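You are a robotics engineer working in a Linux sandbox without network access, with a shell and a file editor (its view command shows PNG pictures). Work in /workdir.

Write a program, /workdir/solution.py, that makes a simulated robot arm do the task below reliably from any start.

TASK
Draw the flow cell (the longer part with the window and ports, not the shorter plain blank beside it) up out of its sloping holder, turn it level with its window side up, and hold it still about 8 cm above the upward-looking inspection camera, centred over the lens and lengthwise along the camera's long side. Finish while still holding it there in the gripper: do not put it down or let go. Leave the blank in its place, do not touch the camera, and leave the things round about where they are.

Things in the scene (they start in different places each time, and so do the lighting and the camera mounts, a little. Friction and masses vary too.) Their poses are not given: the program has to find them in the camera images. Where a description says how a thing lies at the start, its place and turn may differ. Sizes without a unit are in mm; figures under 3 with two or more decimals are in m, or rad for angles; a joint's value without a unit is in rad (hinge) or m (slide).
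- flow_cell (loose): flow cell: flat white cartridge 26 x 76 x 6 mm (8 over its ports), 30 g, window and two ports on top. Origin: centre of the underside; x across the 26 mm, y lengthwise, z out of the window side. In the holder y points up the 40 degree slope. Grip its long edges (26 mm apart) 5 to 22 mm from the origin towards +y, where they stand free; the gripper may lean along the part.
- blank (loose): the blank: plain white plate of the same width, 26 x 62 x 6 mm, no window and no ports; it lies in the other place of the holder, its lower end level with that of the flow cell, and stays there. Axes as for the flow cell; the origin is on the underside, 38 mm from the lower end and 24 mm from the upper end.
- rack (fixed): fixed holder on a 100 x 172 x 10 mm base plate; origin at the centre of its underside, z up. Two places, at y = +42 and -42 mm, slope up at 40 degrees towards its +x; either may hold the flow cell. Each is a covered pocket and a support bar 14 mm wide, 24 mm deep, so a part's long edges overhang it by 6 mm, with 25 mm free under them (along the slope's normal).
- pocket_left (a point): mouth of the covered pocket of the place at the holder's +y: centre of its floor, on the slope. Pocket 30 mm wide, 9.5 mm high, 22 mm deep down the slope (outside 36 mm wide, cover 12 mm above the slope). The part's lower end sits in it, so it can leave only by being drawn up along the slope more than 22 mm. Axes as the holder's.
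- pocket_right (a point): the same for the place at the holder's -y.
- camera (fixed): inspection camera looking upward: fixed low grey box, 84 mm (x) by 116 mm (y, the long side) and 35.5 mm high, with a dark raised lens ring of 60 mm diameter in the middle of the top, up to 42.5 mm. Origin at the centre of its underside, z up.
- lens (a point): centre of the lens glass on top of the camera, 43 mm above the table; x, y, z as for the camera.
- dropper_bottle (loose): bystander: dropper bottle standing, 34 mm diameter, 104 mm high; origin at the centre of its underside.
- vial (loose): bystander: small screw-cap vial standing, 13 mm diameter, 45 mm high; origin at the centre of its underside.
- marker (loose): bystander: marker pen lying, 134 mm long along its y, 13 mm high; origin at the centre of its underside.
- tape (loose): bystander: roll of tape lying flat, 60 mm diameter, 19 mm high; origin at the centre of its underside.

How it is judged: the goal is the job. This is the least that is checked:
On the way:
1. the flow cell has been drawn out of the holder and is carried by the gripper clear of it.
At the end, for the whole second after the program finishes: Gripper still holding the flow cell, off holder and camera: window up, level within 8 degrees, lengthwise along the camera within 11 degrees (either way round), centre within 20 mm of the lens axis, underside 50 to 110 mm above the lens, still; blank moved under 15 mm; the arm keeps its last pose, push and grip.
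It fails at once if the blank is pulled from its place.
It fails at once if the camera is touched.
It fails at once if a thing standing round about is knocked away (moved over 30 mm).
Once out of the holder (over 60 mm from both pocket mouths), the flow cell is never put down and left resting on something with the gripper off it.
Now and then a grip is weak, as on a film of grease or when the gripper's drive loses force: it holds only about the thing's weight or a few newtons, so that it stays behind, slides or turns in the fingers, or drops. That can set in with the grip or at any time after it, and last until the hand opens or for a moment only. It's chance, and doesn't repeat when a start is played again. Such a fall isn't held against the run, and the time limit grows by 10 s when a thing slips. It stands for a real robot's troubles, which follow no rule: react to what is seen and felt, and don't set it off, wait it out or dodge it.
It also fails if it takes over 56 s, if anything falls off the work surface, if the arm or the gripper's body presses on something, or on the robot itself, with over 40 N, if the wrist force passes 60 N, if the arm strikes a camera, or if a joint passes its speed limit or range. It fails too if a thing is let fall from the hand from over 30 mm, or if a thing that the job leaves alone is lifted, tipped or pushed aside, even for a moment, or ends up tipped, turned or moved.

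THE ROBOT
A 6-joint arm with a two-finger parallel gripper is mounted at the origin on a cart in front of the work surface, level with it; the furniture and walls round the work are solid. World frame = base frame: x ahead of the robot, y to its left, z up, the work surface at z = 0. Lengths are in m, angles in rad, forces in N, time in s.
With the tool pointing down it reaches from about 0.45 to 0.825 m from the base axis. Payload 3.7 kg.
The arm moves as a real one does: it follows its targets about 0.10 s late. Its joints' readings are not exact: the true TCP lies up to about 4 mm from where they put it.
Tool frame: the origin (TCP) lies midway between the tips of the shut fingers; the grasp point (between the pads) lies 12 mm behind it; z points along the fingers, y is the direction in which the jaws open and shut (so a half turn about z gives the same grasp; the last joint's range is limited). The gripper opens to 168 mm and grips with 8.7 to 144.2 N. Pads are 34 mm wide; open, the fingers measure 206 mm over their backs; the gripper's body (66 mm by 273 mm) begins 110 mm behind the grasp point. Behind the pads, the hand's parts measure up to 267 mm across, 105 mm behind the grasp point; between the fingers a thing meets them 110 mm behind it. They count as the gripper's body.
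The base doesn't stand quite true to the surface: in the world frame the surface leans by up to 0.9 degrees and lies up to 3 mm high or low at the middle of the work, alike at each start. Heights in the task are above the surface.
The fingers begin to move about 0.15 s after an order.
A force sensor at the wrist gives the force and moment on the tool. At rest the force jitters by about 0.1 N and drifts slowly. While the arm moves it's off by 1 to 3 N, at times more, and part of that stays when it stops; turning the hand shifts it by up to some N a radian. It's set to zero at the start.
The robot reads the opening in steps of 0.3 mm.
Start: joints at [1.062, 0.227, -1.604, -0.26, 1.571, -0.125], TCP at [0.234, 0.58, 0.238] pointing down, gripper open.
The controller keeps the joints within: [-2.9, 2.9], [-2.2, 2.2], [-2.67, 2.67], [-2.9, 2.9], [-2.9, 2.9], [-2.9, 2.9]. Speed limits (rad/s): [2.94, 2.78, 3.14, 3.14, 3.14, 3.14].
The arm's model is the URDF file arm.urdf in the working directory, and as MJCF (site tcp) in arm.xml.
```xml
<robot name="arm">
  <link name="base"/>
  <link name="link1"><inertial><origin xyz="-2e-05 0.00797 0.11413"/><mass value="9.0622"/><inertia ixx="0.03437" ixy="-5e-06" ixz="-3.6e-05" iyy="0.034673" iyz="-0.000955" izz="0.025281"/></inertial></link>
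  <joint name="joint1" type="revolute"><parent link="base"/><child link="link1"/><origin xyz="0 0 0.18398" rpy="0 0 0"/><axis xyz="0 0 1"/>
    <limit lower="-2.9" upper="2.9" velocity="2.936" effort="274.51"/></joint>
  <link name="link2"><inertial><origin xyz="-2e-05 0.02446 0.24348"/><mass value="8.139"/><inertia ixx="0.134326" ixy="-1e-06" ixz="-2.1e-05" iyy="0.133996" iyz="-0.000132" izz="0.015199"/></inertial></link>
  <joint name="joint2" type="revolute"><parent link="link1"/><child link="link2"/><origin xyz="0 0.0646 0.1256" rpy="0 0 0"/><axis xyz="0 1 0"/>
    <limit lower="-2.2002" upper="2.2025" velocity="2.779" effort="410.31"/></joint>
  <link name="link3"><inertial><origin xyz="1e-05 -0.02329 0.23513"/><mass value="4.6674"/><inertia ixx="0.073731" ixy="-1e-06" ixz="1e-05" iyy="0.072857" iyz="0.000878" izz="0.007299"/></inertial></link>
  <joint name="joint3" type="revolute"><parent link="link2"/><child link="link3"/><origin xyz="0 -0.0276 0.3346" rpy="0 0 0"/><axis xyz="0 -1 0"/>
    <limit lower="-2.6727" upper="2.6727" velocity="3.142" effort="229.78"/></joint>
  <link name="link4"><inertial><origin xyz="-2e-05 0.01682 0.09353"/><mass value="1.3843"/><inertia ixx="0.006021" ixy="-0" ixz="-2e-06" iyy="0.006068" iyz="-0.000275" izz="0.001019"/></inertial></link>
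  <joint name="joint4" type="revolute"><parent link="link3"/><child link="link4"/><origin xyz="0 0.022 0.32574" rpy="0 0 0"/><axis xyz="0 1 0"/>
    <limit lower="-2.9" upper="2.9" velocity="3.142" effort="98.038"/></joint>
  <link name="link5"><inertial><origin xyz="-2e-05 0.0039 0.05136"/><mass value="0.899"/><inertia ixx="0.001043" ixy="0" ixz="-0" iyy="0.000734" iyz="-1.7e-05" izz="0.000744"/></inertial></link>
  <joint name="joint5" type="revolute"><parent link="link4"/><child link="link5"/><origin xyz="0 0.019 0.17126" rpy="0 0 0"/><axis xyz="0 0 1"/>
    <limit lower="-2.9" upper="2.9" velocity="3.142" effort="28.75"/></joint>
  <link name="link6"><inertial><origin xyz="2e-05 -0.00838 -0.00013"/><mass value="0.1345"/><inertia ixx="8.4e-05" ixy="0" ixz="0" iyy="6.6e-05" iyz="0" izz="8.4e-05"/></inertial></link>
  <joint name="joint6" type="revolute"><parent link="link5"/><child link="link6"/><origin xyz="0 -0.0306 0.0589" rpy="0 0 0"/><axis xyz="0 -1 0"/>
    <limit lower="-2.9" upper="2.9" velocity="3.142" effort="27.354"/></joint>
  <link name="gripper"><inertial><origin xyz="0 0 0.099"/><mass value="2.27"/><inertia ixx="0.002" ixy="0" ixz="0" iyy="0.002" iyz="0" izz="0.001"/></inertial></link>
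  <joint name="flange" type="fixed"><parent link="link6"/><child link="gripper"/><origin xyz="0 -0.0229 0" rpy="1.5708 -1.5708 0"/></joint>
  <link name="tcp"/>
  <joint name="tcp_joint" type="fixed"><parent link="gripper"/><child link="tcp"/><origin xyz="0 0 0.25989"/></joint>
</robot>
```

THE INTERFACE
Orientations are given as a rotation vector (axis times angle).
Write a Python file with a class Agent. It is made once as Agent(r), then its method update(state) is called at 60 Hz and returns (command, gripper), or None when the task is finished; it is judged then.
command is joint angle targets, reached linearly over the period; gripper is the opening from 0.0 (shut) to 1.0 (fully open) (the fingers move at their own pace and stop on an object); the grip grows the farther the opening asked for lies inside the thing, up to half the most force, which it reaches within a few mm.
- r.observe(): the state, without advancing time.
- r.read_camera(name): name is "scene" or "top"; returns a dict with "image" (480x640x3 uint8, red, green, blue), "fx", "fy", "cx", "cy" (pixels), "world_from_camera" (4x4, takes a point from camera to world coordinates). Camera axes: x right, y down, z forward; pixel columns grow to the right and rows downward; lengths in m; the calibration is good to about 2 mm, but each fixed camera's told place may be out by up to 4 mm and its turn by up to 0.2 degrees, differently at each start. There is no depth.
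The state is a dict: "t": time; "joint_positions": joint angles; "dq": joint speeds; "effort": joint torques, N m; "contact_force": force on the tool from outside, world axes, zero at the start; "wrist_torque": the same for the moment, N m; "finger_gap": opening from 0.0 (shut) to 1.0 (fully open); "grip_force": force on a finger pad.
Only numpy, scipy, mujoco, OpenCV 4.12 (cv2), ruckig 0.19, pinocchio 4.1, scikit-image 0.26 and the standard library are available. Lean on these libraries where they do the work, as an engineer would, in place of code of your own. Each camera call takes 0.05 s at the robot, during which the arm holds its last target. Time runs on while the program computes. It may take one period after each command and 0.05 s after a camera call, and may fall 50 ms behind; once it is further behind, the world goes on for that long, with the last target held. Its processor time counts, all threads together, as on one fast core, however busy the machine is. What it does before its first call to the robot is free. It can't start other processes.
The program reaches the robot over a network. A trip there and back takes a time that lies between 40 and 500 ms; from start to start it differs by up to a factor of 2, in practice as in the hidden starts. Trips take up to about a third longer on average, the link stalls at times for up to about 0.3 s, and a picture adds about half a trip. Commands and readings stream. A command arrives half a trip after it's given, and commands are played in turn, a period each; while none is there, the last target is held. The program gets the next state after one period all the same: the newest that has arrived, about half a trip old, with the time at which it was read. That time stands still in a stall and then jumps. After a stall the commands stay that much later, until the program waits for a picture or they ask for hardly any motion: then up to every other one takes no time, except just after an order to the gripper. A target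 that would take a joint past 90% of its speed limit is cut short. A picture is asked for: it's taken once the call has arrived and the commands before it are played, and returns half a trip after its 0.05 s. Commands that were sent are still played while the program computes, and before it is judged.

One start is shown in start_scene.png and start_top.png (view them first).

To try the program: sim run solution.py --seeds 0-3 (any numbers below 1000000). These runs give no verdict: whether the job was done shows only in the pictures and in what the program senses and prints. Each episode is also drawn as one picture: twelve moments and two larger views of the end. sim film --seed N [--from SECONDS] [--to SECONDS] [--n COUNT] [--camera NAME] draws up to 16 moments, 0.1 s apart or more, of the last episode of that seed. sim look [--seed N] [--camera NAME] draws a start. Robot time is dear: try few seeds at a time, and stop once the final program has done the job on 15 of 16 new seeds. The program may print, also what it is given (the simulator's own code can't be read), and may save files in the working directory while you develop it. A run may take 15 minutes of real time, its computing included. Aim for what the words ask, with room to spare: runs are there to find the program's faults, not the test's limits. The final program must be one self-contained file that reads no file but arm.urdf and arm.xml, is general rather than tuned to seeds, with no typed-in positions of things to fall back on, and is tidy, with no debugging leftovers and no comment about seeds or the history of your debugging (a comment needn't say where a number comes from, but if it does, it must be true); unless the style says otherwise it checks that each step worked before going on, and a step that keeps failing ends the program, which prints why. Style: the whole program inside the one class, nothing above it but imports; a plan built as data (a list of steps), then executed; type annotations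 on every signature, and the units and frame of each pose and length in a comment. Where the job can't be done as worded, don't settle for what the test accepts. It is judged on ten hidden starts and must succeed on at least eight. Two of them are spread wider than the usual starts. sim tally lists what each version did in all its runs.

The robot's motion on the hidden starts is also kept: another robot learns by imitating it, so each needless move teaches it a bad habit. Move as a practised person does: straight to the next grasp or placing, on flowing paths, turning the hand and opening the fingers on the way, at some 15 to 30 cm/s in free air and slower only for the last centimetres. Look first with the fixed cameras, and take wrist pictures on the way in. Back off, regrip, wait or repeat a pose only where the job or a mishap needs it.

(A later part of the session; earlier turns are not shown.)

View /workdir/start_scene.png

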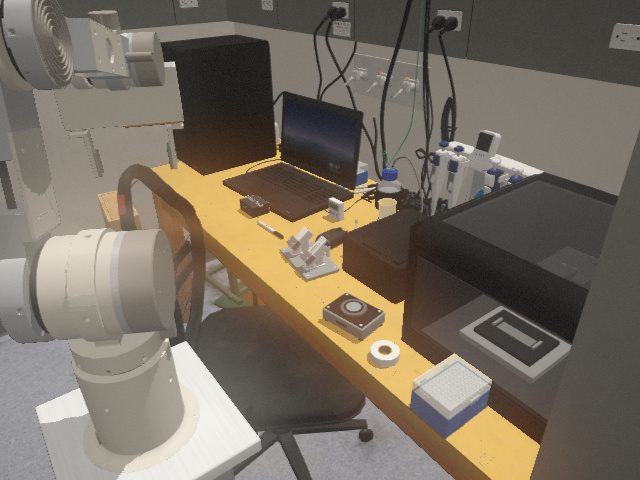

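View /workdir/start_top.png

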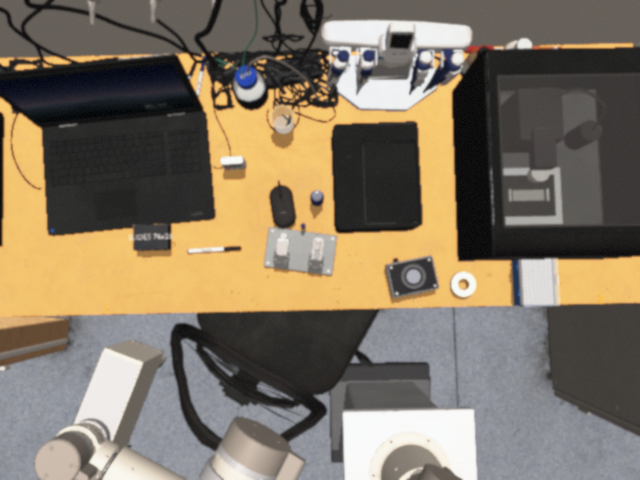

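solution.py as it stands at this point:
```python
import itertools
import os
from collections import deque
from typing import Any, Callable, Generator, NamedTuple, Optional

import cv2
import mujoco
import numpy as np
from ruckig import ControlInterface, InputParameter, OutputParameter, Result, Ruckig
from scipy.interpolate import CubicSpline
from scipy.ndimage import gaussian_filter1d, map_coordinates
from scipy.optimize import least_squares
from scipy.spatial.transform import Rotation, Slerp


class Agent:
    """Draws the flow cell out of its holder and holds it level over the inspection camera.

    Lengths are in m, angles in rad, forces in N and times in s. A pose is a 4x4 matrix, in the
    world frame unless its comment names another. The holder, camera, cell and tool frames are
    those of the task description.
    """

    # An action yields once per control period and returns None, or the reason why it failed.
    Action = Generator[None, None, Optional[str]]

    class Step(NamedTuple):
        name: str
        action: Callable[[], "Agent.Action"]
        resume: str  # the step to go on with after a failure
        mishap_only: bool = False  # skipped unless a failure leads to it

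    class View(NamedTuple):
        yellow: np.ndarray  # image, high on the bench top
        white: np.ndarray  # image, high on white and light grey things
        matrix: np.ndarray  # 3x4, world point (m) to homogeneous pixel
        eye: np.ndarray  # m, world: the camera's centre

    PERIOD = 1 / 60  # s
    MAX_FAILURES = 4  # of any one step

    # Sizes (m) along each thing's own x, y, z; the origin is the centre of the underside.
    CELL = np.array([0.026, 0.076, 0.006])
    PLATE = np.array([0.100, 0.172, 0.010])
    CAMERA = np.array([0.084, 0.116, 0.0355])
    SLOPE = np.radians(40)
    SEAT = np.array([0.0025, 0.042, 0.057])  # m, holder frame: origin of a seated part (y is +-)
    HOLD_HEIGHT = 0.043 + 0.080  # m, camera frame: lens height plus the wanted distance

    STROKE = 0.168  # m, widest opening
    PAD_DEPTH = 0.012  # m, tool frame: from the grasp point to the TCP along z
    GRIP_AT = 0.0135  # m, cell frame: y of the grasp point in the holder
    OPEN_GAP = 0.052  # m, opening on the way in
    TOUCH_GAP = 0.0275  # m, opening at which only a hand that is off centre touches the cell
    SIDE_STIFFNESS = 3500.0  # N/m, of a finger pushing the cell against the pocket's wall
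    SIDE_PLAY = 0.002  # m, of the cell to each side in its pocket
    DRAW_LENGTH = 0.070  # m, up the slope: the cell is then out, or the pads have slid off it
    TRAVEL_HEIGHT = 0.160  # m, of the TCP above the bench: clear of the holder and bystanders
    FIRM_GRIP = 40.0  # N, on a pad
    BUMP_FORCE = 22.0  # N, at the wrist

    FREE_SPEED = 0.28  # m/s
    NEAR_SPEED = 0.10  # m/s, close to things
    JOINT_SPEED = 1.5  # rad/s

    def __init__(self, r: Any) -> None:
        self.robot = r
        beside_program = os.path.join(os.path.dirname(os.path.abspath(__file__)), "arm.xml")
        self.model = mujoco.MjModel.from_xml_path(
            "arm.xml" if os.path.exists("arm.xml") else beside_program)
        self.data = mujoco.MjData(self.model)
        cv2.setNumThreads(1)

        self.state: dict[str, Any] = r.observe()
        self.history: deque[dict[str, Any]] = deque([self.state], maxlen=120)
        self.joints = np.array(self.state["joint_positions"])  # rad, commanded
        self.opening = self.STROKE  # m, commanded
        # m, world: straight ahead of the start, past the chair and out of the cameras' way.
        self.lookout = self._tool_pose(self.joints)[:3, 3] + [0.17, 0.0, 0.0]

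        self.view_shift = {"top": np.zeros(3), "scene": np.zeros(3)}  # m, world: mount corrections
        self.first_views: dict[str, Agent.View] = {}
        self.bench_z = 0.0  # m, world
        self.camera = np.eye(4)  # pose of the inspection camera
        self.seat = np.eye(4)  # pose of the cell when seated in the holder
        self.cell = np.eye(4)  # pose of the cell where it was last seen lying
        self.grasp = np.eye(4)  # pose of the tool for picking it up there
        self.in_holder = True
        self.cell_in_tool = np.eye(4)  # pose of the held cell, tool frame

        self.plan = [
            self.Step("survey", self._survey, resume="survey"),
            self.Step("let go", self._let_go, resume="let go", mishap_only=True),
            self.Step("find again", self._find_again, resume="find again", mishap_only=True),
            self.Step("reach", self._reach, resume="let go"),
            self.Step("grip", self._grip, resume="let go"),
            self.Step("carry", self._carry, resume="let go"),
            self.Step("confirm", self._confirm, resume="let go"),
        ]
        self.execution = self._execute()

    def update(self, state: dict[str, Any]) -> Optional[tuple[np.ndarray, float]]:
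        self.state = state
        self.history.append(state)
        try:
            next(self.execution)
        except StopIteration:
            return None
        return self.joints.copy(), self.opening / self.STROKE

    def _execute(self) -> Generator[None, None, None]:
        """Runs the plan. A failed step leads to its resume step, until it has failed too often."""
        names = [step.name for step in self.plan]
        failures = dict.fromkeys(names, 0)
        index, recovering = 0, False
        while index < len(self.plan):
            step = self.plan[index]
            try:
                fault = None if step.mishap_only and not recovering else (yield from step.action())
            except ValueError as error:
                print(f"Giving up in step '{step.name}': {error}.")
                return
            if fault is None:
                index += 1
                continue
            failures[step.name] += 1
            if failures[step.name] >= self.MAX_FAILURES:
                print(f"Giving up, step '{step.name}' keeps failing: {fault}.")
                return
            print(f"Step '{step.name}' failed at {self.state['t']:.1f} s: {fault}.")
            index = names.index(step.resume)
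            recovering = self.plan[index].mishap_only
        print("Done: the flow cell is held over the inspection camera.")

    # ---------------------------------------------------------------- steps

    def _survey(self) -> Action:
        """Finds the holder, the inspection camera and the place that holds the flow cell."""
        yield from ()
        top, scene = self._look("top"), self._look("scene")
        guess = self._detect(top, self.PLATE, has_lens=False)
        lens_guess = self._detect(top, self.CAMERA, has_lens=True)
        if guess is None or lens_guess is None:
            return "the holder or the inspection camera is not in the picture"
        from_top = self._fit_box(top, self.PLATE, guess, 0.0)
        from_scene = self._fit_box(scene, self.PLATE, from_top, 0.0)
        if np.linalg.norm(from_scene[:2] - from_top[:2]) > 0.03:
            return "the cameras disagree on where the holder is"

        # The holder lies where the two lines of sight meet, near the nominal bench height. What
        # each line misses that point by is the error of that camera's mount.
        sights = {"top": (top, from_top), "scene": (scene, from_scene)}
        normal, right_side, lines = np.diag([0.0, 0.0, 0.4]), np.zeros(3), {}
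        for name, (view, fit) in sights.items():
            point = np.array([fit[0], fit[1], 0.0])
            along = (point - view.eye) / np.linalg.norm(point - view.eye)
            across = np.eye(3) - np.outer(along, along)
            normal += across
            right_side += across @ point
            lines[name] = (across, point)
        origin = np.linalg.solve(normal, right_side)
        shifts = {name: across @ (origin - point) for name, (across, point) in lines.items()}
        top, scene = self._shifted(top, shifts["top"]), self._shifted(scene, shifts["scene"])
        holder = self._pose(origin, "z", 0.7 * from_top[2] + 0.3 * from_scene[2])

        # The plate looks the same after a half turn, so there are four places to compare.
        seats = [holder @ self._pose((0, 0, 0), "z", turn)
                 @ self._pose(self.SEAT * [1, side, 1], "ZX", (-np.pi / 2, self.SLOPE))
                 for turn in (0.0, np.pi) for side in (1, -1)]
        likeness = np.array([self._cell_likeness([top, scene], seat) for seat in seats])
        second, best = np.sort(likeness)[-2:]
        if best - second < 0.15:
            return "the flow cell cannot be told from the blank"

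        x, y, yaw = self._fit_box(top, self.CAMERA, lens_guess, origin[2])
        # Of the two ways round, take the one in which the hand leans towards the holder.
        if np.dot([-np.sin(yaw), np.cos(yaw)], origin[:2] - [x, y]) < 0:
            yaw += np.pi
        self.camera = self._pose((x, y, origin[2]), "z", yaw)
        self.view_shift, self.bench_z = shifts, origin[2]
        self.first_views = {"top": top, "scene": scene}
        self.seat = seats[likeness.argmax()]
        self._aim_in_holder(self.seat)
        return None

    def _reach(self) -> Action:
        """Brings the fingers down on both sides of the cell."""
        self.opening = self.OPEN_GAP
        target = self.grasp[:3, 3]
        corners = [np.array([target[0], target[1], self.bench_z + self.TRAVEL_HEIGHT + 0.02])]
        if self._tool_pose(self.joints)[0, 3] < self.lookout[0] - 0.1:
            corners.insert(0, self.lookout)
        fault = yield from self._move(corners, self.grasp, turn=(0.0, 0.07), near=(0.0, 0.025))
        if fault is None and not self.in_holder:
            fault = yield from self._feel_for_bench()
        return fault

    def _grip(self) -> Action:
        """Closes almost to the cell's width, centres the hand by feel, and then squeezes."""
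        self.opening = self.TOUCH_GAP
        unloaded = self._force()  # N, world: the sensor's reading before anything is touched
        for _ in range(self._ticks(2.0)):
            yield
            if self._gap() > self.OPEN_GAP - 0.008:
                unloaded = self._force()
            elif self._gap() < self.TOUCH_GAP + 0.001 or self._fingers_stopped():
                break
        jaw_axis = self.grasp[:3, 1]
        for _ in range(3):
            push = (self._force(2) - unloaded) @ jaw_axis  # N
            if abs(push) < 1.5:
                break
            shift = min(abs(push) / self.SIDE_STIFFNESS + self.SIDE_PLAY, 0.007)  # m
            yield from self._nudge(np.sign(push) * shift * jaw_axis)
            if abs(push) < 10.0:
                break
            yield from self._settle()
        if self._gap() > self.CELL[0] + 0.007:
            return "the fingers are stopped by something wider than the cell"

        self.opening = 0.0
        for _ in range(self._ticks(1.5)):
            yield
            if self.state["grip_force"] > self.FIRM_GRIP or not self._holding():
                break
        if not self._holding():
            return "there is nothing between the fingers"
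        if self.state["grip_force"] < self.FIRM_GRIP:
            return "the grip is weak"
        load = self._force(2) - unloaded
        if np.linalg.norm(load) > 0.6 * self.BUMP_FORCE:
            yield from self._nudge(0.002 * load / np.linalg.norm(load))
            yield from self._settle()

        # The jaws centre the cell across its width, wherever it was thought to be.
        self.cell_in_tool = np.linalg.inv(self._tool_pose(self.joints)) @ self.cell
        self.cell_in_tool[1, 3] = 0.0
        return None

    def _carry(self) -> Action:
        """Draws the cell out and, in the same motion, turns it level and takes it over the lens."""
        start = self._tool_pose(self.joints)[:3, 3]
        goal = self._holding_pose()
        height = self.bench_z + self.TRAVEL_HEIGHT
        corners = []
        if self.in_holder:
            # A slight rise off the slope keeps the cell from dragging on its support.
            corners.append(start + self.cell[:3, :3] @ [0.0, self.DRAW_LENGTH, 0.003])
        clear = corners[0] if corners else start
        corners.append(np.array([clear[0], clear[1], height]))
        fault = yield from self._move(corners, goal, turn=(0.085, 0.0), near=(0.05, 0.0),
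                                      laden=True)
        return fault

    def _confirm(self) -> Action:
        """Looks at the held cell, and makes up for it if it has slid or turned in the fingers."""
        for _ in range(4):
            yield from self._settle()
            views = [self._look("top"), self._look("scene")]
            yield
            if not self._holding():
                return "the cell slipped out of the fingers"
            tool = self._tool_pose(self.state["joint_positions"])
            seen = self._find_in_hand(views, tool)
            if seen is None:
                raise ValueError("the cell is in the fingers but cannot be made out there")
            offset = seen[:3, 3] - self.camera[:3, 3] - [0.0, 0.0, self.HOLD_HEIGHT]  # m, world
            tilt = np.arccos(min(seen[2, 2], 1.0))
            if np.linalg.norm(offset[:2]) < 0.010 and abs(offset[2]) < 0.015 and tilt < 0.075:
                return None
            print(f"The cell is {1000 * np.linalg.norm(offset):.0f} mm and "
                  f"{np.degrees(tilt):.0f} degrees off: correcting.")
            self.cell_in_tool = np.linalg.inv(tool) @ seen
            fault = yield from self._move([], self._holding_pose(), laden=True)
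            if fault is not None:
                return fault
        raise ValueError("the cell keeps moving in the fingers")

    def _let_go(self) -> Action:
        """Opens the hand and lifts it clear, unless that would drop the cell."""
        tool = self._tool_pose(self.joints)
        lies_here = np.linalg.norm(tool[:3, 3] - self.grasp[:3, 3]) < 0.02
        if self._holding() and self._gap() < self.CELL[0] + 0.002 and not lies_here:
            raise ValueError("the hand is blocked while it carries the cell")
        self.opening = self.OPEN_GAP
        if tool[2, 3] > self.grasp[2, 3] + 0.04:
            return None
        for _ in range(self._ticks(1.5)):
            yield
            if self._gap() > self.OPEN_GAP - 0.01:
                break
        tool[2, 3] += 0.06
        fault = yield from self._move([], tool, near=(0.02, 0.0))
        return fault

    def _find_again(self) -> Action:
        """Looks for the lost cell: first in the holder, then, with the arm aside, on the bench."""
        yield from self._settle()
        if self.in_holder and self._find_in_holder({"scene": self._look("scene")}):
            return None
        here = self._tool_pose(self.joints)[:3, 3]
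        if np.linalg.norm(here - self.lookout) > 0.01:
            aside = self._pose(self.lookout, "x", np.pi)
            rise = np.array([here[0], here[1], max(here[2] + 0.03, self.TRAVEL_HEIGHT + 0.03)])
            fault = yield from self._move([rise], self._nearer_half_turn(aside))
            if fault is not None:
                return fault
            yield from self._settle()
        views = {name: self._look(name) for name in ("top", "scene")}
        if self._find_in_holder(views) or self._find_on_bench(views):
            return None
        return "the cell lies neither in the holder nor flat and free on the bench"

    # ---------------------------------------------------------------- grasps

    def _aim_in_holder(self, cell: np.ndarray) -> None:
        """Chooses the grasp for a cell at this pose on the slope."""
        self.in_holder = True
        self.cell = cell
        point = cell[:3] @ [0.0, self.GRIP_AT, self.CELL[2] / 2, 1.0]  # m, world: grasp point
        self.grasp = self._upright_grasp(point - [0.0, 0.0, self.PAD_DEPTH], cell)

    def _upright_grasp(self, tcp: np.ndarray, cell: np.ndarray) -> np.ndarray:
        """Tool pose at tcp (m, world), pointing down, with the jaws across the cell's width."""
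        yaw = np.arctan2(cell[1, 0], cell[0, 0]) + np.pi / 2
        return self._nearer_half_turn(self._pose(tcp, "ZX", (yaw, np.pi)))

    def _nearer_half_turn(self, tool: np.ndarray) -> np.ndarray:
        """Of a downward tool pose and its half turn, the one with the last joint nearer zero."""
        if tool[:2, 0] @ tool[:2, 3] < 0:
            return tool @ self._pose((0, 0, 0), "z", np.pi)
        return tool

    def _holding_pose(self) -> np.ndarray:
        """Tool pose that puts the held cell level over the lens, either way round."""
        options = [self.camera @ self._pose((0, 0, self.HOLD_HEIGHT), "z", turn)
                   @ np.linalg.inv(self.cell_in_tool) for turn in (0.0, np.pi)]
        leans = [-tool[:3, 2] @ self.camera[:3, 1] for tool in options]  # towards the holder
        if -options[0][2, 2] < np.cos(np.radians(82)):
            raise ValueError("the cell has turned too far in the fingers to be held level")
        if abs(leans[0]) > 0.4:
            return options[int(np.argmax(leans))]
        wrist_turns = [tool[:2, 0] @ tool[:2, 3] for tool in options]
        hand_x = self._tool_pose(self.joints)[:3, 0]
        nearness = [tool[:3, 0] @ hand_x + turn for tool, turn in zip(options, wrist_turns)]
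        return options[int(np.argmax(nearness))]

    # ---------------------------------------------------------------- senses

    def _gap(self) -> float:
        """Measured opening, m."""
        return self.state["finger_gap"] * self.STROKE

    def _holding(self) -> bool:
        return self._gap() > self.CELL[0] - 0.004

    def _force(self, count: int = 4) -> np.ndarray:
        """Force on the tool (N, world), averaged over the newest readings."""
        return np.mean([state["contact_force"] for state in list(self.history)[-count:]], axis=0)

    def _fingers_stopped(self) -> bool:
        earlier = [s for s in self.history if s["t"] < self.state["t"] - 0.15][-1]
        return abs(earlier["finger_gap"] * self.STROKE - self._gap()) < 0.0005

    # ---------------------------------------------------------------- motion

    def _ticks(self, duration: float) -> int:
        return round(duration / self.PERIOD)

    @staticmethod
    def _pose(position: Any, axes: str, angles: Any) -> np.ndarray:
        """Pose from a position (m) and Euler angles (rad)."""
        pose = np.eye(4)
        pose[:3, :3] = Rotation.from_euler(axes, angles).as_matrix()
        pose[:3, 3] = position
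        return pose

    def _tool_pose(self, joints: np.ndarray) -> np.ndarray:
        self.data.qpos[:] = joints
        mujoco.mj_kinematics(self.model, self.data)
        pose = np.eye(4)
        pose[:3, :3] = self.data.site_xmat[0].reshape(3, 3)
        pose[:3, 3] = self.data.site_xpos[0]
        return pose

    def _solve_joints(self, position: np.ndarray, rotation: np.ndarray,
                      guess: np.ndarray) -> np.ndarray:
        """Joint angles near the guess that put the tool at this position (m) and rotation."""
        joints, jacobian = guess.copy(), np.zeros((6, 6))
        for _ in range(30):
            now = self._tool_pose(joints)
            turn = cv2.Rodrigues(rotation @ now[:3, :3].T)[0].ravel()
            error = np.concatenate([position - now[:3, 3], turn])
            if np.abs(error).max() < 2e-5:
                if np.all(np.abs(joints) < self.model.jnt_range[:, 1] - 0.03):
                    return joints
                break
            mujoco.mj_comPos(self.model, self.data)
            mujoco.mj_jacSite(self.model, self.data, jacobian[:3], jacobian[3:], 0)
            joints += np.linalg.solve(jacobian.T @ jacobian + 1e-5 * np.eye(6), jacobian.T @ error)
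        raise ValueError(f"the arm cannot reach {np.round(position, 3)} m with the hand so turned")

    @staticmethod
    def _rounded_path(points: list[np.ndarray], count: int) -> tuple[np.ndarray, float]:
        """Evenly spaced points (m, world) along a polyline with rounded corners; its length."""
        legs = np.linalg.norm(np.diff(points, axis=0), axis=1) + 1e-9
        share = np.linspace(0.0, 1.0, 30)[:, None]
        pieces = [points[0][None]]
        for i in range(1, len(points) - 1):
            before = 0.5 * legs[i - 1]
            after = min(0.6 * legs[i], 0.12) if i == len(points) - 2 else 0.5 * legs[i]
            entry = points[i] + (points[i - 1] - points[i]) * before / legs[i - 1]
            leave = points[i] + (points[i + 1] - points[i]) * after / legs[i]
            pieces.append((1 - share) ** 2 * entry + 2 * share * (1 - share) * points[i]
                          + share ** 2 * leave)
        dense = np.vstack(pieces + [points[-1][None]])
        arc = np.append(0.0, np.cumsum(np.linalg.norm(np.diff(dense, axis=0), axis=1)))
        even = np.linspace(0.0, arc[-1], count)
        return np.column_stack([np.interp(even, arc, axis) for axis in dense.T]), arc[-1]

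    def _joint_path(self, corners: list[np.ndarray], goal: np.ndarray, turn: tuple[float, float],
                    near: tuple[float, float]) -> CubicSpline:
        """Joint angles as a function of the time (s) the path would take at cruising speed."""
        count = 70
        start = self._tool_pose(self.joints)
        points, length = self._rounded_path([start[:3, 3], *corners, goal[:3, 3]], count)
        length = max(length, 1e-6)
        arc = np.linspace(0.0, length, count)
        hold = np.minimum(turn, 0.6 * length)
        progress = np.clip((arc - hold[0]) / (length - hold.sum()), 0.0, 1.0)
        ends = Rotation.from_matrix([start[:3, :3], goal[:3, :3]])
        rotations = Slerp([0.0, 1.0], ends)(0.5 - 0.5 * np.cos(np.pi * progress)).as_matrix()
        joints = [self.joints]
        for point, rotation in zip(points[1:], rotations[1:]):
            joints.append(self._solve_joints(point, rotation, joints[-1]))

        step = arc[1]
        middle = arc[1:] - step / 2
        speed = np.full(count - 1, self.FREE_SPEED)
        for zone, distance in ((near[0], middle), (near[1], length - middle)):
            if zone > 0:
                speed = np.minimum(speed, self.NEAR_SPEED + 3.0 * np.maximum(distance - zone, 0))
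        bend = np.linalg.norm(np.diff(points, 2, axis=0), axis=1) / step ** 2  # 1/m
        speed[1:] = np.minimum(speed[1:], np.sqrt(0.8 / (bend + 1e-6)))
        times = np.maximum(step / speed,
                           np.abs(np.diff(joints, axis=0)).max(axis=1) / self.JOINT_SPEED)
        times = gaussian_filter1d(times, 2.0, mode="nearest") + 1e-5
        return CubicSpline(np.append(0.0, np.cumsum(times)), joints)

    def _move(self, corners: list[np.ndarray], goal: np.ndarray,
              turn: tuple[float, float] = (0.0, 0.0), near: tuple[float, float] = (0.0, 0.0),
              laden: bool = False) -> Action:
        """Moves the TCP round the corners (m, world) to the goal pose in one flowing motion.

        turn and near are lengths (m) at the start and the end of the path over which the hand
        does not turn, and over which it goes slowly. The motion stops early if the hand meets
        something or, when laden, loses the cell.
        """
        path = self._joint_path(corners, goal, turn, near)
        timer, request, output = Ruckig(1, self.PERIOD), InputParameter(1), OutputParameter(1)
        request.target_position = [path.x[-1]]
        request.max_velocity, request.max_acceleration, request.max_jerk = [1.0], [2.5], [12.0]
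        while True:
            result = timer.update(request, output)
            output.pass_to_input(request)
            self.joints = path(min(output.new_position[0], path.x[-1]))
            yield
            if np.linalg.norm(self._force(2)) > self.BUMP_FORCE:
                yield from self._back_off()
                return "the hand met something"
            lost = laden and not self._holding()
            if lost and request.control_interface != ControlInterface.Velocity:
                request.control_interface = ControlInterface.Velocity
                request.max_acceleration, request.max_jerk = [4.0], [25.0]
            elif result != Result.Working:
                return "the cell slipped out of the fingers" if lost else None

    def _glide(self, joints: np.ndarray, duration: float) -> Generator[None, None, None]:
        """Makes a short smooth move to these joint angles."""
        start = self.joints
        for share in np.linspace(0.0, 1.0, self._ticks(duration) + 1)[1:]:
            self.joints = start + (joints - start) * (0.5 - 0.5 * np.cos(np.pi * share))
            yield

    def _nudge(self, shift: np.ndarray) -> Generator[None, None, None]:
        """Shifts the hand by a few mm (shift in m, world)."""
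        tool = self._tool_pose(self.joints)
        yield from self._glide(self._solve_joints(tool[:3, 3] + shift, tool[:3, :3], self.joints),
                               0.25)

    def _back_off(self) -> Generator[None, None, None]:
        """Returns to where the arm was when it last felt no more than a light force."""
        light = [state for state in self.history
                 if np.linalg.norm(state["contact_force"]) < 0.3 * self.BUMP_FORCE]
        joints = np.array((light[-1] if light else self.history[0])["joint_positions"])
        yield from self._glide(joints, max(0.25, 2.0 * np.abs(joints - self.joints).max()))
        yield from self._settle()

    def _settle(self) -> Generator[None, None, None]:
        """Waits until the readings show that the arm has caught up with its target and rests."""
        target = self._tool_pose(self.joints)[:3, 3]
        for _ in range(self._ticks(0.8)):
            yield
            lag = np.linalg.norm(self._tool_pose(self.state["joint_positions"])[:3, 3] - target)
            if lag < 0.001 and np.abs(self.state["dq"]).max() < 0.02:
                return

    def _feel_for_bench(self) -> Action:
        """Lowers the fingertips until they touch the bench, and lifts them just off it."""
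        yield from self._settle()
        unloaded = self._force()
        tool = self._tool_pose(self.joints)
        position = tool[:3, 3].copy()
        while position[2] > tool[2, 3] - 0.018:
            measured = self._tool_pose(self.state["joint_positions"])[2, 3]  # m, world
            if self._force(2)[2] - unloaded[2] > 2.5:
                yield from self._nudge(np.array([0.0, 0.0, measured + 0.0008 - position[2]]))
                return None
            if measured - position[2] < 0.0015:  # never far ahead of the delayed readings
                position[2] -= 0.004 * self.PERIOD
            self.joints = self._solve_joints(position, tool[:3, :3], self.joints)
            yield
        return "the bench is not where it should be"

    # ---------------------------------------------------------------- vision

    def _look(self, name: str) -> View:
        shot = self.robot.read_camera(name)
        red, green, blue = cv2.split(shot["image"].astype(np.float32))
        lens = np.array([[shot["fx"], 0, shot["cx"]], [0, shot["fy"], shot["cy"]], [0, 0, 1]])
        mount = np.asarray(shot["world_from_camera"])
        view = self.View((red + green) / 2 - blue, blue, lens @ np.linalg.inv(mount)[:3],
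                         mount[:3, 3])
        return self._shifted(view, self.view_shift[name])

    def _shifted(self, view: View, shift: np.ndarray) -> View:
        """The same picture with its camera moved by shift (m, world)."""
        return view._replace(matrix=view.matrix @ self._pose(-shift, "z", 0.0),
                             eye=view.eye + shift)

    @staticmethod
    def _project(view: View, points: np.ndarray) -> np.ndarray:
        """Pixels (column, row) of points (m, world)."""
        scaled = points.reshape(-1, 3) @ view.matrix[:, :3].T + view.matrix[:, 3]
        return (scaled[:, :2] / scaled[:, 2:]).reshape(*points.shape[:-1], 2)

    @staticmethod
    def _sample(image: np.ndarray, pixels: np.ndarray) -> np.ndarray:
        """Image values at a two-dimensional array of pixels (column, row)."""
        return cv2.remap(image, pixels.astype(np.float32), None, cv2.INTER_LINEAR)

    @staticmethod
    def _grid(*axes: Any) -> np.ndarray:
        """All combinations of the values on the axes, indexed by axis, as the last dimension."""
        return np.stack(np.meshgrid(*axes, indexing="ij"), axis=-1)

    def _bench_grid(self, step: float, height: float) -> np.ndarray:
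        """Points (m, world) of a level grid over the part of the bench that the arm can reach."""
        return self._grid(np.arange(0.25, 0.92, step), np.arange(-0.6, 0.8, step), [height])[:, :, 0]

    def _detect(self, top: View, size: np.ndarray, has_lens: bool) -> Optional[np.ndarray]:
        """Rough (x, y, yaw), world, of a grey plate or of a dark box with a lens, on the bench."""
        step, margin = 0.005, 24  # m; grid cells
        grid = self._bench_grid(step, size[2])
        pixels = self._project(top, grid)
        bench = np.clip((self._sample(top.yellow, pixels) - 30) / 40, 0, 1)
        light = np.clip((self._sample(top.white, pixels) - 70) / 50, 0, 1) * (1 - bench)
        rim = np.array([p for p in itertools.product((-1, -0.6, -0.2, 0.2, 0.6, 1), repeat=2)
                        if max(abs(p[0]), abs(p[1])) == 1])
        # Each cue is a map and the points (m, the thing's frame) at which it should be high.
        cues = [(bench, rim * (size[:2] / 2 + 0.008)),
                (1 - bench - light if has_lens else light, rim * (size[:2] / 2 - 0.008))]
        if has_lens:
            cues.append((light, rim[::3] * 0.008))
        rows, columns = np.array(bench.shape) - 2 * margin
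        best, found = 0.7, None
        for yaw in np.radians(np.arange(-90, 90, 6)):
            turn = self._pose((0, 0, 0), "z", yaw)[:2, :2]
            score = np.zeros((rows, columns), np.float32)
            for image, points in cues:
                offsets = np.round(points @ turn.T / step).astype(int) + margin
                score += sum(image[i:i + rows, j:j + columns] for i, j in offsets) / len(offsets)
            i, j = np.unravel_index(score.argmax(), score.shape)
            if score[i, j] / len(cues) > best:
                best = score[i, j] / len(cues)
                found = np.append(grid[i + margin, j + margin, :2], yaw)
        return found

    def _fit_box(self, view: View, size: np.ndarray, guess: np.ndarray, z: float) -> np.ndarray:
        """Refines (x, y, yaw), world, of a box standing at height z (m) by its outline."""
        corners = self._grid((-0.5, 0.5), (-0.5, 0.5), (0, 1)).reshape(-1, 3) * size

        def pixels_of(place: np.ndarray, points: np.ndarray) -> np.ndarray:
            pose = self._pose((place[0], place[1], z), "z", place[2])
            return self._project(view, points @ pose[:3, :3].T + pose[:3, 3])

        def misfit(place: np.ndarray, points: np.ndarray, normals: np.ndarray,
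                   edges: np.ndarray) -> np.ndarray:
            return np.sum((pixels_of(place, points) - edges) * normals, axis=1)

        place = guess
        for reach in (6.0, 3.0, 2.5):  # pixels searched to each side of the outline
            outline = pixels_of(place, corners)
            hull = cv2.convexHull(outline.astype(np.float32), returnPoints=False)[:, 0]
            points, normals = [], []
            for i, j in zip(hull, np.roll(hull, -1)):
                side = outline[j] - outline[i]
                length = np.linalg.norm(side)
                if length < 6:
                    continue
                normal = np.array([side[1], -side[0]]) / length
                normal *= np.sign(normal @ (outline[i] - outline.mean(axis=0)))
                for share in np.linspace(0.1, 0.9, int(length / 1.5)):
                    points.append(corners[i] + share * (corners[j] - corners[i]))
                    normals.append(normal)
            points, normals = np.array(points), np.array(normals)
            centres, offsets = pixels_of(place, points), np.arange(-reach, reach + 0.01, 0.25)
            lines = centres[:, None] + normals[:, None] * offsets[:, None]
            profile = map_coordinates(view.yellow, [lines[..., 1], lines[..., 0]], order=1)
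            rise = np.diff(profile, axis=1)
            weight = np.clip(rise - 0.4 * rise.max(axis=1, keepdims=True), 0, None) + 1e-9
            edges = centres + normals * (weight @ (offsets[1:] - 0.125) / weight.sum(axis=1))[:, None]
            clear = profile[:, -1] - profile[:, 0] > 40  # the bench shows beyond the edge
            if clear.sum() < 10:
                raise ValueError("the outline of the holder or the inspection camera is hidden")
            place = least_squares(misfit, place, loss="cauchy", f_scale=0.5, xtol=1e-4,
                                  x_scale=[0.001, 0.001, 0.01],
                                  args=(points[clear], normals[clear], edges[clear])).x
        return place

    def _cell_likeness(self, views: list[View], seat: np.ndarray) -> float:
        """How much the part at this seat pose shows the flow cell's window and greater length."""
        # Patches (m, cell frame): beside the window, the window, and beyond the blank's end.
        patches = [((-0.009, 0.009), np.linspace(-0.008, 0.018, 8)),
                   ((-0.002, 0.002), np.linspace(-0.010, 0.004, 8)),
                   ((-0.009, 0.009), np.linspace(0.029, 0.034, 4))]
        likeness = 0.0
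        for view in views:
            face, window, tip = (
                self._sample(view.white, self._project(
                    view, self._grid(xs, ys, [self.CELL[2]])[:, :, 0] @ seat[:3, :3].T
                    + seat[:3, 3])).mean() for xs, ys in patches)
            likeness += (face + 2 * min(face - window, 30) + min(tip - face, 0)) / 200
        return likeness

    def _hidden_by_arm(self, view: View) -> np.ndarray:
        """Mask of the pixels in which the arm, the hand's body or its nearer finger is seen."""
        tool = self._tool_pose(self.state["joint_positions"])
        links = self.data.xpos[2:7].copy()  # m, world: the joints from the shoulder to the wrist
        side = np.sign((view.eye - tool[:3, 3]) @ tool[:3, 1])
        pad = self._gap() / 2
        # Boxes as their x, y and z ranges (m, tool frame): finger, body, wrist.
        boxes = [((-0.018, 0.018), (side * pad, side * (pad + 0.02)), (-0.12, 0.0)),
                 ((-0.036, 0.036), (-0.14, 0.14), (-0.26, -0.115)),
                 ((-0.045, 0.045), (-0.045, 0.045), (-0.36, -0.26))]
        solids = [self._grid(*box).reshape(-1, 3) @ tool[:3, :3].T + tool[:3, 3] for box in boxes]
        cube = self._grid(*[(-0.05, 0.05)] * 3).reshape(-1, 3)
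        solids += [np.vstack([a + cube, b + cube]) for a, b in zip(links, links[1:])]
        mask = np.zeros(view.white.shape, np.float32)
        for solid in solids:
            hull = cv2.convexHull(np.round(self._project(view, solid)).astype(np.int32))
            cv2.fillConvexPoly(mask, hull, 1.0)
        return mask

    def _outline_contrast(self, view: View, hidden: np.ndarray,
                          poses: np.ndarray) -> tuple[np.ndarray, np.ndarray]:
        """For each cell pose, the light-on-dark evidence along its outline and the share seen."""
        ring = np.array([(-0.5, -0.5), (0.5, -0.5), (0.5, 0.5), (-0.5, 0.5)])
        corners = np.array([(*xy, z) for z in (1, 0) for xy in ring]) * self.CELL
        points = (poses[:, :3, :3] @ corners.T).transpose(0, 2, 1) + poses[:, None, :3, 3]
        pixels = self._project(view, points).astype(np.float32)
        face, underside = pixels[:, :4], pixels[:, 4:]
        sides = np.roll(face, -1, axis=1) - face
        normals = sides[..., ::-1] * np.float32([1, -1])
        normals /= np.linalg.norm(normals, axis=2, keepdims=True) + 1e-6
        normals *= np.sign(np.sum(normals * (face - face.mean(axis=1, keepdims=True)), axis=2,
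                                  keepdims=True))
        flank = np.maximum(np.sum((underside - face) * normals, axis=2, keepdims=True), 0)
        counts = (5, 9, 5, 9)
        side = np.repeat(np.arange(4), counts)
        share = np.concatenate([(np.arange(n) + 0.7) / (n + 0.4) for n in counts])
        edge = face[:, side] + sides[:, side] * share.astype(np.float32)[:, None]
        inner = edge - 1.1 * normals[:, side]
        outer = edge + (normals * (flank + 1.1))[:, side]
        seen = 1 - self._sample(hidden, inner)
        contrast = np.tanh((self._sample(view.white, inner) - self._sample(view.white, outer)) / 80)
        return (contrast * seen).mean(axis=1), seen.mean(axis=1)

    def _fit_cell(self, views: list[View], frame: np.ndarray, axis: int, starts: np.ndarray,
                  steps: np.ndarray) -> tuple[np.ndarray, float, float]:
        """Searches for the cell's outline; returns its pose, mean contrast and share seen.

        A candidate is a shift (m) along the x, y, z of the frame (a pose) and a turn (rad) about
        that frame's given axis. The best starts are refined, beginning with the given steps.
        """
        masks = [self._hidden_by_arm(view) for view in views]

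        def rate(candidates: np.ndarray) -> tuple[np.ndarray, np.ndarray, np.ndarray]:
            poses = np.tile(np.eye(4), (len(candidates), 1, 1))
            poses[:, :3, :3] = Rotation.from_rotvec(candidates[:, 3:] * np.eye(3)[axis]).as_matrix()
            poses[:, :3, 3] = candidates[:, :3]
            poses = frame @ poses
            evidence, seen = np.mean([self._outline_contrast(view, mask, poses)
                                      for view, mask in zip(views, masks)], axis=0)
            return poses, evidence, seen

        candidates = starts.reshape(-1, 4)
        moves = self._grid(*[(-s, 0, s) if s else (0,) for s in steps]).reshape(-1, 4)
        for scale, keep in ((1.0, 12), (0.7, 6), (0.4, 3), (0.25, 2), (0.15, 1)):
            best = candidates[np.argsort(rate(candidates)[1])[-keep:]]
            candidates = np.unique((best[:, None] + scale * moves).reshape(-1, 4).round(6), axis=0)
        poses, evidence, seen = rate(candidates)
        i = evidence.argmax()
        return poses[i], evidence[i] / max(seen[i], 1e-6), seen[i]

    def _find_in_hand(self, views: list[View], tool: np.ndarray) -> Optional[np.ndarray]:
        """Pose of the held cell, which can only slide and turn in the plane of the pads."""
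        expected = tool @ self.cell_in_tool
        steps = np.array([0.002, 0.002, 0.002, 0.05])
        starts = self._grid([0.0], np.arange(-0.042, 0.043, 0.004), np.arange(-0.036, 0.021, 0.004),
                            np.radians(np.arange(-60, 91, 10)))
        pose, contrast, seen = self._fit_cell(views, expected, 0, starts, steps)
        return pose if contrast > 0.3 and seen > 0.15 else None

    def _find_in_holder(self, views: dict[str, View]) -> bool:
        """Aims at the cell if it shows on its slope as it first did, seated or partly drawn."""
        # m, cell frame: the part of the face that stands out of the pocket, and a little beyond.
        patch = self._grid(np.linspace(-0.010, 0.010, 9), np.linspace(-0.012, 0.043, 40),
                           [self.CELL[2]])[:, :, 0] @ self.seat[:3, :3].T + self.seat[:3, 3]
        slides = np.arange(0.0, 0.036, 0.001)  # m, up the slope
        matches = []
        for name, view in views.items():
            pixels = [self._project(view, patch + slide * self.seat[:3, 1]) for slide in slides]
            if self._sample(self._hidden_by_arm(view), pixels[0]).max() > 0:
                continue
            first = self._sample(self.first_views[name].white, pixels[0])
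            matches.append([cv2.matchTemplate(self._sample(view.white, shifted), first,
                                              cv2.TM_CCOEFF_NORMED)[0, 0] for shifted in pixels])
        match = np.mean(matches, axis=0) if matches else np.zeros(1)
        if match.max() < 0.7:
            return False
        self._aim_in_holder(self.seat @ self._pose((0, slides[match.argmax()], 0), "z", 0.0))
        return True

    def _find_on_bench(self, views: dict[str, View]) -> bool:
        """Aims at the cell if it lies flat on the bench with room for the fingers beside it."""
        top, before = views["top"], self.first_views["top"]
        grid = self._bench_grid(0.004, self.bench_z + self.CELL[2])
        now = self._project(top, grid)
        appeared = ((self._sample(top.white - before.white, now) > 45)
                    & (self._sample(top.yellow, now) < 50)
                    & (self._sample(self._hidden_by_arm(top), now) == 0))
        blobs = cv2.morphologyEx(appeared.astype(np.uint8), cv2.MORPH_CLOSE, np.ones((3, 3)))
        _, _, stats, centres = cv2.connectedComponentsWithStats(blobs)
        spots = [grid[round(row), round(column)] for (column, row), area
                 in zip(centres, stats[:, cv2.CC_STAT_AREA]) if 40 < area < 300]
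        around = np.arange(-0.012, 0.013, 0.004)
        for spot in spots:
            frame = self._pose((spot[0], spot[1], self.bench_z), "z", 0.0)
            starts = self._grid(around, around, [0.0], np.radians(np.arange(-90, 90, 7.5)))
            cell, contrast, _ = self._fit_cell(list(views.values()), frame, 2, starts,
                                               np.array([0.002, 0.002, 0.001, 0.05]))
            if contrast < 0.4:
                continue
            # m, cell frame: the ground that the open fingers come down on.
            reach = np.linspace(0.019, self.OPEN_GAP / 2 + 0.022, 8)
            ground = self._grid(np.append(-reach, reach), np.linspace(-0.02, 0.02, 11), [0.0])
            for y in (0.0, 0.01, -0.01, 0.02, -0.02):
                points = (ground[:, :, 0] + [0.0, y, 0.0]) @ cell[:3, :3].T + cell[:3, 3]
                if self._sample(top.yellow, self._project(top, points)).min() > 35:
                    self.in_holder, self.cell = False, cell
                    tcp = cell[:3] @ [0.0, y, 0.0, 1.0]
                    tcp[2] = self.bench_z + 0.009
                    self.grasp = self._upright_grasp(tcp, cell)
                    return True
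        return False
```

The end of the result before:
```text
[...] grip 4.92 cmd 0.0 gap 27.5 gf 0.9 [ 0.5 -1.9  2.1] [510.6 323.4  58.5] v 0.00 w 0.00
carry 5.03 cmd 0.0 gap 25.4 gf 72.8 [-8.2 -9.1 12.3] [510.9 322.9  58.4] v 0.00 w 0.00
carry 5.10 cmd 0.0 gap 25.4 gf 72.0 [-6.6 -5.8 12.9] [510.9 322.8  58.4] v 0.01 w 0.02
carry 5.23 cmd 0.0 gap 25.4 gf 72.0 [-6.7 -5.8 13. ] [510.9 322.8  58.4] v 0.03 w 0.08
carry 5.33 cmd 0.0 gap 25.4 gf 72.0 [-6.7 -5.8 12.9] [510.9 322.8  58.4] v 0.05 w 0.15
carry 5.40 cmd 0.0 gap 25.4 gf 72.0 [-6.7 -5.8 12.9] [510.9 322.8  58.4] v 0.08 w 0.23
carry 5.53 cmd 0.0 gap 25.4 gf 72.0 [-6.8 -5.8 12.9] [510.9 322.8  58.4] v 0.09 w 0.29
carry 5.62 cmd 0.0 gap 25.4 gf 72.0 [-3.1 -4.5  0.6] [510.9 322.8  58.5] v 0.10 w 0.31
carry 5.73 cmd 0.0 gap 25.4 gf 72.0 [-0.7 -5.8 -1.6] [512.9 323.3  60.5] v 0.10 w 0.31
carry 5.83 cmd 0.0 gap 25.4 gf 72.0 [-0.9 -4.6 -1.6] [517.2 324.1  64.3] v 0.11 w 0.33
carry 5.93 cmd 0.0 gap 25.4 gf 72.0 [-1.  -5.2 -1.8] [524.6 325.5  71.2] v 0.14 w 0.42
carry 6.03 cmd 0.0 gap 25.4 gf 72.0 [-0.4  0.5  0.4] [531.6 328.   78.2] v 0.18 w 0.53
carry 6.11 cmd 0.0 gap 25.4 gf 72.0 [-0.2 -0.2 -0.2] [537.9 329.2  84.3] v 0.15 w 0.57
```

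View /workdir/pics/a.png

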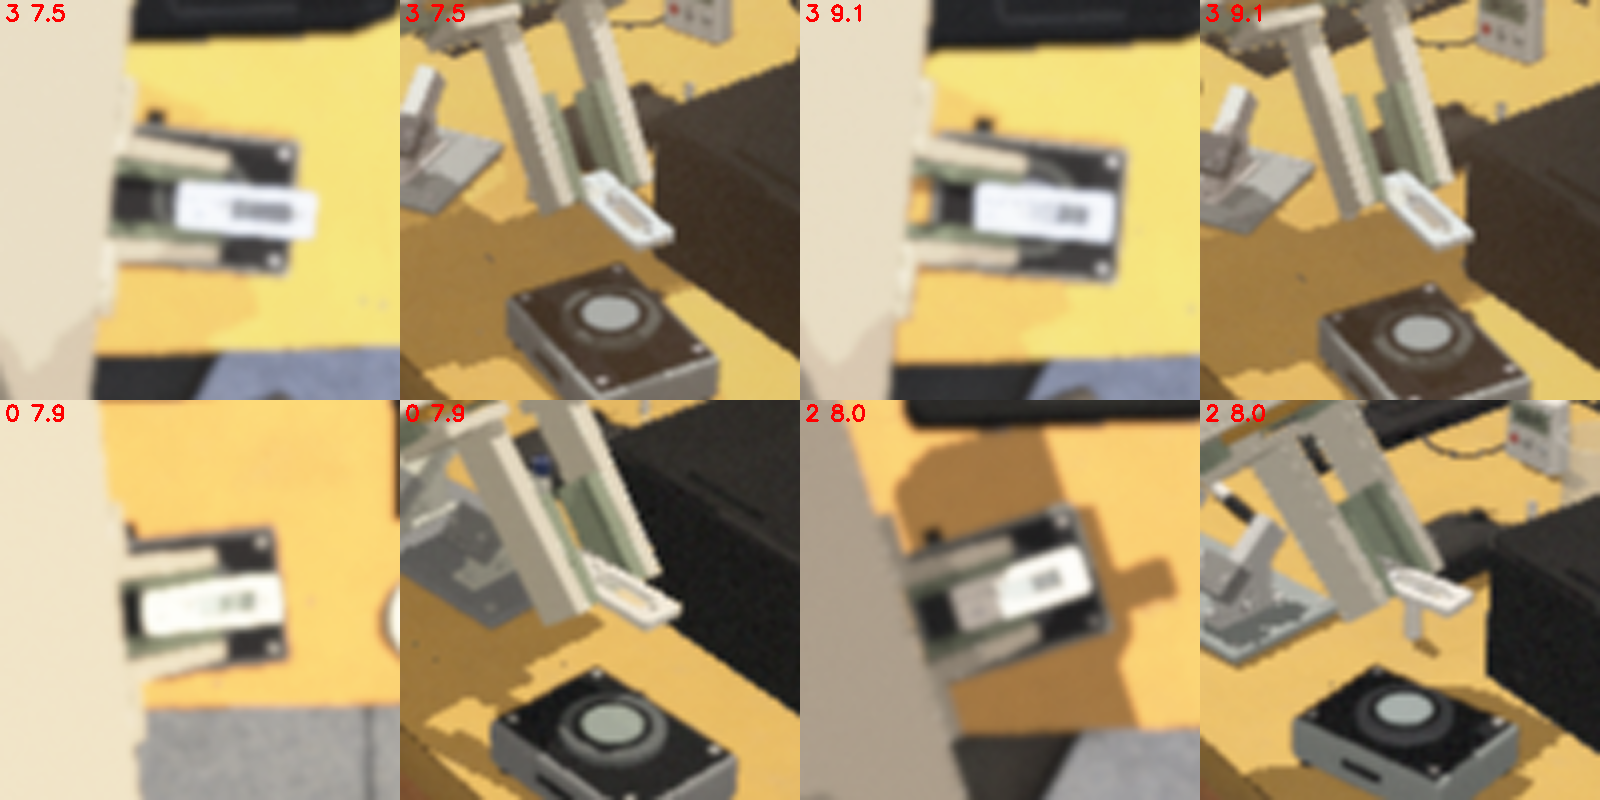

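```bash
cd /workdir; python3 - <<'E'
s=open('solution.py').read()
def rep(a,b):
    global s
    assert s.count(a)==1,(s.count(a),a);s=s.replace(a,b)
def between(a,b,new):
    global s
    i=s.index(a);j=s.index(b,i);s=s[:i]+new+s[j:]
rep('''        resume: str  # the step to go on with after a failure
''','''        resume: str  # the step to go on with after a failure
        resume_if_weak: Optional[str] = None  # the same, if the failure is a weak grip
''')
rep('''    MAX_FAILURES = 4  # of any one step
''','''    MAX_FAILURES = 4  # of any one step
    WEAK_GRIP = "the grip is weak"
    CELL_LOST = "the cell slipped out of the fingers"
''')
rep('self._grip, resume="let go")','self._grip, resume="let go", resume_if_weak="grip")')
rep('self._carry, resume="let go")','self._carry, resume="let go", resume_if_weak="grip")')
rep('index = names.index(step.resume)','index = names.index(step.resume_if_weak if fault == self.WEAK_GRIP else step.resume)')
between('        target = self.grasp[:3, 3]\n','        fault = yield from self._move(corners, self.grasp','''        here, target = self._tool_pose(self.joints)[:3, 3], self.grasp[:3, 3]
        height = np.clip(here[2], target[2] + 0.06, self.bench_z + self.TRAVEL_HEIGHT + 0.02)
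        corners = [np.array([target[0], target[1], height])]
        if np.linalg.norm(here - self.home) < 0.01:
            corners.insert(0, self.lookout)
''')
rep('''        # m, world: straight ahead of the start, past the chair and out of the cameras' way.
        self.lookout = self._tool_pose(self.joints)[:3, 3] + [0.17, 0.0, 0.0]
''','''        self.home = self._tool_pose(self.joints)[:3, 3]  # m, world: the TCP at the start
        # m, world: straight ahead of the start, past the chair and out of the cameras' way.
        self.lookout = self.home + [0.17, 0.0, 0.0]
''')
between('    def _grip(self)','    def _confirm','''    def _grip(self) -> Action:
        """Closes almost to the cell's width, centres the hand by feel, and then squeezes."""
        yield from self._open_hand()
        self.opening = self.TOUCH_GAP
        unloaded = self._force()  # N, world: the sensor's reading before anything is touched
        for _ in range(self._ticks(2.0)):
            yield
            if self._gap() > self.OPEN_GAP - 0.010:
                unloaded = self._force()
            elif self._fingers_stopped():
                break
        jaw_axis = self.grasp[:3, 1]
        for _ in range(3):
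            push = (self._force(3) - unloaded) @ jaw_axis  # N
            if abs(push) < 0.9:
                break
            shift = min(abs(push) / self.SIDE_STIFFNESS + self.SIDE_PLAY, 0.007)  # m
            yield from self._nudge(np.sign(push) * shift * jaw_axis)
            if abs(push) < 10.0:
                break
            yield from self._settle()
        if self._gap() > self.CELL[0] + 0.007:
            return "the fingers are stopped by something wider than the cell"

        self.opening = 0.0
        firm_readings = 0
        for _ in range(self._ticks(1.3)):
            yield
            firm_readings = firm_readings + 1 if self._grip_is_firm() else 0
            if firm_readings > 3 or not self._holding():
                break
        if not self._holding():
            return "there is nothing between the fingers"
        if not self._grip_is_firm():
            return self.WEAK_GRIP
        for _ in range(3):
            load = self._force(2) - unloaded  # N, world: from a cell wedged in its pocket
            if np.linalg.norm(load) < 0.75 * self.BUMP_FORCE:
                break
            yield from self._nudge(0.0015 * load / np.linalg.norm(load))
            yield from self._settle()

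        self.grasp = self._tool_pose(self.joints)
        self.cell_in_tool = np.linalg.inv(self.grasp) @ self.cell
        self.cell_in_tool[1, 3] = 0.0  # the jaws centre the cell, wherever it was thought to be
        return None

    def _carry(self) -> Action:
        """Draws the cell out and, in the same motion, turns it level and takes it over the lens."""
        start = self.grasp[:3, 3]
        # A slight rise off the slope keeps the cell from dragging on its support.
        drawn = start + self.cell[:3, :3] @ [0.0, self.DRAW_LENGTH, 0.003]
        corners = [drawn] if self.in_holder else []
        above = np.append(drawn[:2] if self.in_holder else start[:2],
                          self.bench_z + self.TRAVEL_HEIGHT)

        def travelled() -> float:
            return float(np.linalg.norm(self._tool_pose(self.joints)[:3, 3] - start))

        def watch() -> Optional[str]:
            if self._holding() and not self._grip_is_firm() and travelled() < self.RESEAT_RANGE:
                return self.WEAK_GRIP
            return self._cell_lost()

        for _ in range(self.MAX_FAILURES):
            done = travelled()  # m
            fault = yield from self._move([*corners, above], self._holding_pose(), watch=watch,
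                                          turn=(0.085 - done, 0.0), near=(0.06 - done, 0.0))
            if fault != self.WEAK_GRIP:
                return fault
            yield from self._settle()
            if not self._holding():
                return self.CELL_LOST
            if not self._grip_is_firm():
                break
        # The cell goes back to where it lay, to be gripped afresh.
        yield from self._glide(self._solve_joints(start, self.grasp[:3, :3], self.joints),
                               0.2 + travelled() / 0.04)
        return self.WEAK_GRIP

''')
rep('''    TRAVEL_HEIGHT =''','''    RESEAT_RANGE = 0.040  # m, from the grasp: the cell can still be put straight back
    TRAVEL_HEIGHT =''')
rep('''            if not self._holding():
                return "the cell slipped out of the fingers"
            tool =''','''            if not self._holding():
                return self.CELL_LOST
            tool =''')
rep('self._move([], self._holding_pose(), laden=True)','self._move([], self._holding_pose(), watch=self._cell_lost)')
between('''        self.opening = self.OPEN_GAP
        if tool[2, 3] >''','        tool[2, 3] += 0.06','''        yield from self._open_hand()
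        if tool[2, 3] > self.grasp[2, 3] + 0.04:
            return None
''')
between('        wrist_turns =','    # ---------------------------------------------------------------- senses','''        hand_x = self._tool_pose(self.joints)[:3, 0]
        return options[int(np.argmax([tool[:3, 0] @ hand_x for tool in options]))]

''')
rep('''    def _force(self''','''    def _cell_lost(self) -> Optional[str]:
        return None if self._holding() else self.CELL_LOST

    def _grip_is_firm(self) -> bool:
        return self.state["grip_force"] > self.FIRM_GRIP

    def _force(self''')
rep('''self.state["t"] - 0.15][-1]
        return abs(earlier["finger_gap"] * self.STROKE - self._gap()) < 0.0005''','''self.state["t"] - 0.06][-1]
        return abs(earlier["finger_gap"] * self.STROKE - self._gap()) < 0.0007''')
rep('''              laden: bool = False) -> Action:''','''              watch: Optional[Callable[[], Optional[str]]] = None) -> Action:''')
rep('something or, when laden, loses the cell.','something, or if watch returns a reason.')
rep('''        while True:
            result = timer''','''        fault = None
        while True:
            result = timer''')
between('            lost = laden','    def _glide','''            if fault is None and watch is not None and (fault := watch()) is not None:
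                request.control_interface = ControlInterface.Velocity
                request.max_acceleration, request.max_jerk = [5.0], [40.0]
            elif result != Result.Working:
                return fault

    def _open_hand(self) -> Generator[None, None, None]:
        self.opening = self.OPEN_GAP
        for _ in range(self._ticks(1.5)):
            if self._gap() > self.OPEN_GAP - 0.004:
                return
            yield

''')
open('solution.py','w').write(s)
E
cat solution.py dbg_tail.py > dbg.py; sim run dbg.py --seeds 5-12 | grep -v drawn
```

```text
seed 5: ran (9.79 s, 0.12 s of it while the program computed)
  peaks (forces smoothed over 0.04 s; joint_speed as a share of its limit): {'wrist_N': 2.48, 'joint_speed': 0.48}
  printed:
    survey@0.0 reach@0.0 grip@3.4 carry@4.5 confirm@7.3 
    fit [ 1.7 -1.4 -0.3] [ 1.3 -0.   0. ] [0.9  0.86]
    Done: the flow cell is held over the inspection camera.
    saved 4 seat [0.547 0.349 0.059] cam [0.49  0.051 0.002]
seed 6: ran (12.36 s)
  peaks (forces smoothed over 0.04 s; joint_speed as a share of its limit): {'wrist_N': 4.11, 'joint_speed': 0.4}
  printed:
    survey@0.0 reach@0.0 grip@3.3 carry@4.7 Step 'carry' failed at 5.6 s: the grip is weak.
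    grip@5.6 carry@7.3 confirm@10.0 
    fit [ 3.6 -4.3 -0.2] [ 0. -0.  0.] [0.87 0.91]
    Done: the flow cell is held over the inspection camera.
    saved 7 seat [0.493 0.32  0.062] cam [0.53  0.024 0.005]
seed 7: ran (10.47 s)
  peaks (forces smoothed over 0.04 s; joint_speed as a share of its limit): {'wrist_N': 7.53, 'joint_speed': 0.48}
  printed:
    survey@0.0 reach@0.0 grip@3.8 carry@4.9 confirm@7.8 
    fit [ 2.  -3.4  2.9] [1.4 0.  0. ] [0.91 0.71]
    Done: the flow cell is held over the inspection camera.
    saved 6 seat [0.487 0.2   0.058] cam [ 0.472 -0.016  0.001]
seed 8: ran (9.97 s)
  peaks (forces smoothed over 0.04 s; joint_speed as a share of its limit): {'wrist_N': 5.75, 'joint_speed': 0.45}
  printed:
    survey@0.0 reach@0.0 grip@3.3 carry@4.7 confirm@7.3 
    fit [ 2.  -3.8  1.2] [-0.1  0.  -0. ] [0.87 0.88]
    Done: the flow cell is held over the inspection camera.
    saved 5 seat [0.491 0.377 0.06 ] cam [0.47  0.117 0.003]
seed 9: ran (13.37 s, 0.05 s of it while the program computed)
  peaks (forces smoothed over 0.04 s; joint_speed as a share of its limit): {'wrist_N': 18.68, 'joint_speed': 0.48}
  printed:
    survey@0.0 reach@0.0 grip@3.3 nudge [-1.5 -5.2  0. ] carry@4.9 Step 'carry' failed at 6.4 s: the grip is weak.
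    grip@6.4 carry@8.0 confirm@10.9 
    fit [ 3.9 -1.1  1.2] [ 0. -0. -0.] [0.89 0.75]
    Done: the flow cell is held over the inspection camera.
    saved 10 seat [0.528 0.342 0.06 ] cam [0.461 0.025 0.003]
seed 10: ran (10.07 s)
  peaks (forces smoothed over 0.04 s; joint_speed as a share of its limit): {'wrist_N': 3.68, 'joint_speed': 0.48}
  printed:
    survey@0.0 reach@0.0 grip@3.4 nudge [ 0.1 -2.7  0. ] carry@4.9 confirm@7.5 
    fit [ 2.6 -1.2  2. ] [2.3 0.  0. ] [0.88 0.89]
    Done: the flow cell is held over the inspection camera.
    saved 8 seat [0.477 0.285 0.061] cam [0.491 0.019 0.004]
seed 11: ran (10.26 s)
  peaks (forces smoothed over 0.04 s; joint_speed as a share of its limit): {'wrist_N': 2.99, 'joint_speed': 0.48}
  printed:
    survey@0.0 reach@0.0 grip@3.5 carry@4.8 confirm@7.6 
    fit [-3.2 -0.3 -3.4] [2.7 0.  0. ] [0.83 0.79]
    Done: the flow cell is held over the inspection camera.
    saved 9 seat [0.481 0.281 0.06 ] cam [0.496 0.016 0.003]
seed 12: ran (10.3 s, 0.12 s of it while the program computed)
  peaks (forces smoothed over 0.04 s; joint_speed as a share of its limit): {'wrist_N': 4.51, 'joint_speed': 0.48}
  printed:
    survey@0.0 reach@0.0 grip@3.3 nudge [ 0.3 -2.5  0. ] carry@4.9 confirm@7.6 
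    fit [0.6 0.  3.4] [ 0.3 -0.   0. ] [0.87 0.81]
    Done: the flow cell is held over the inspection camera.
    saved 11 seat [0.468 0.394 0.057] cam [0.477 0.117 0.   ]
8 run
```

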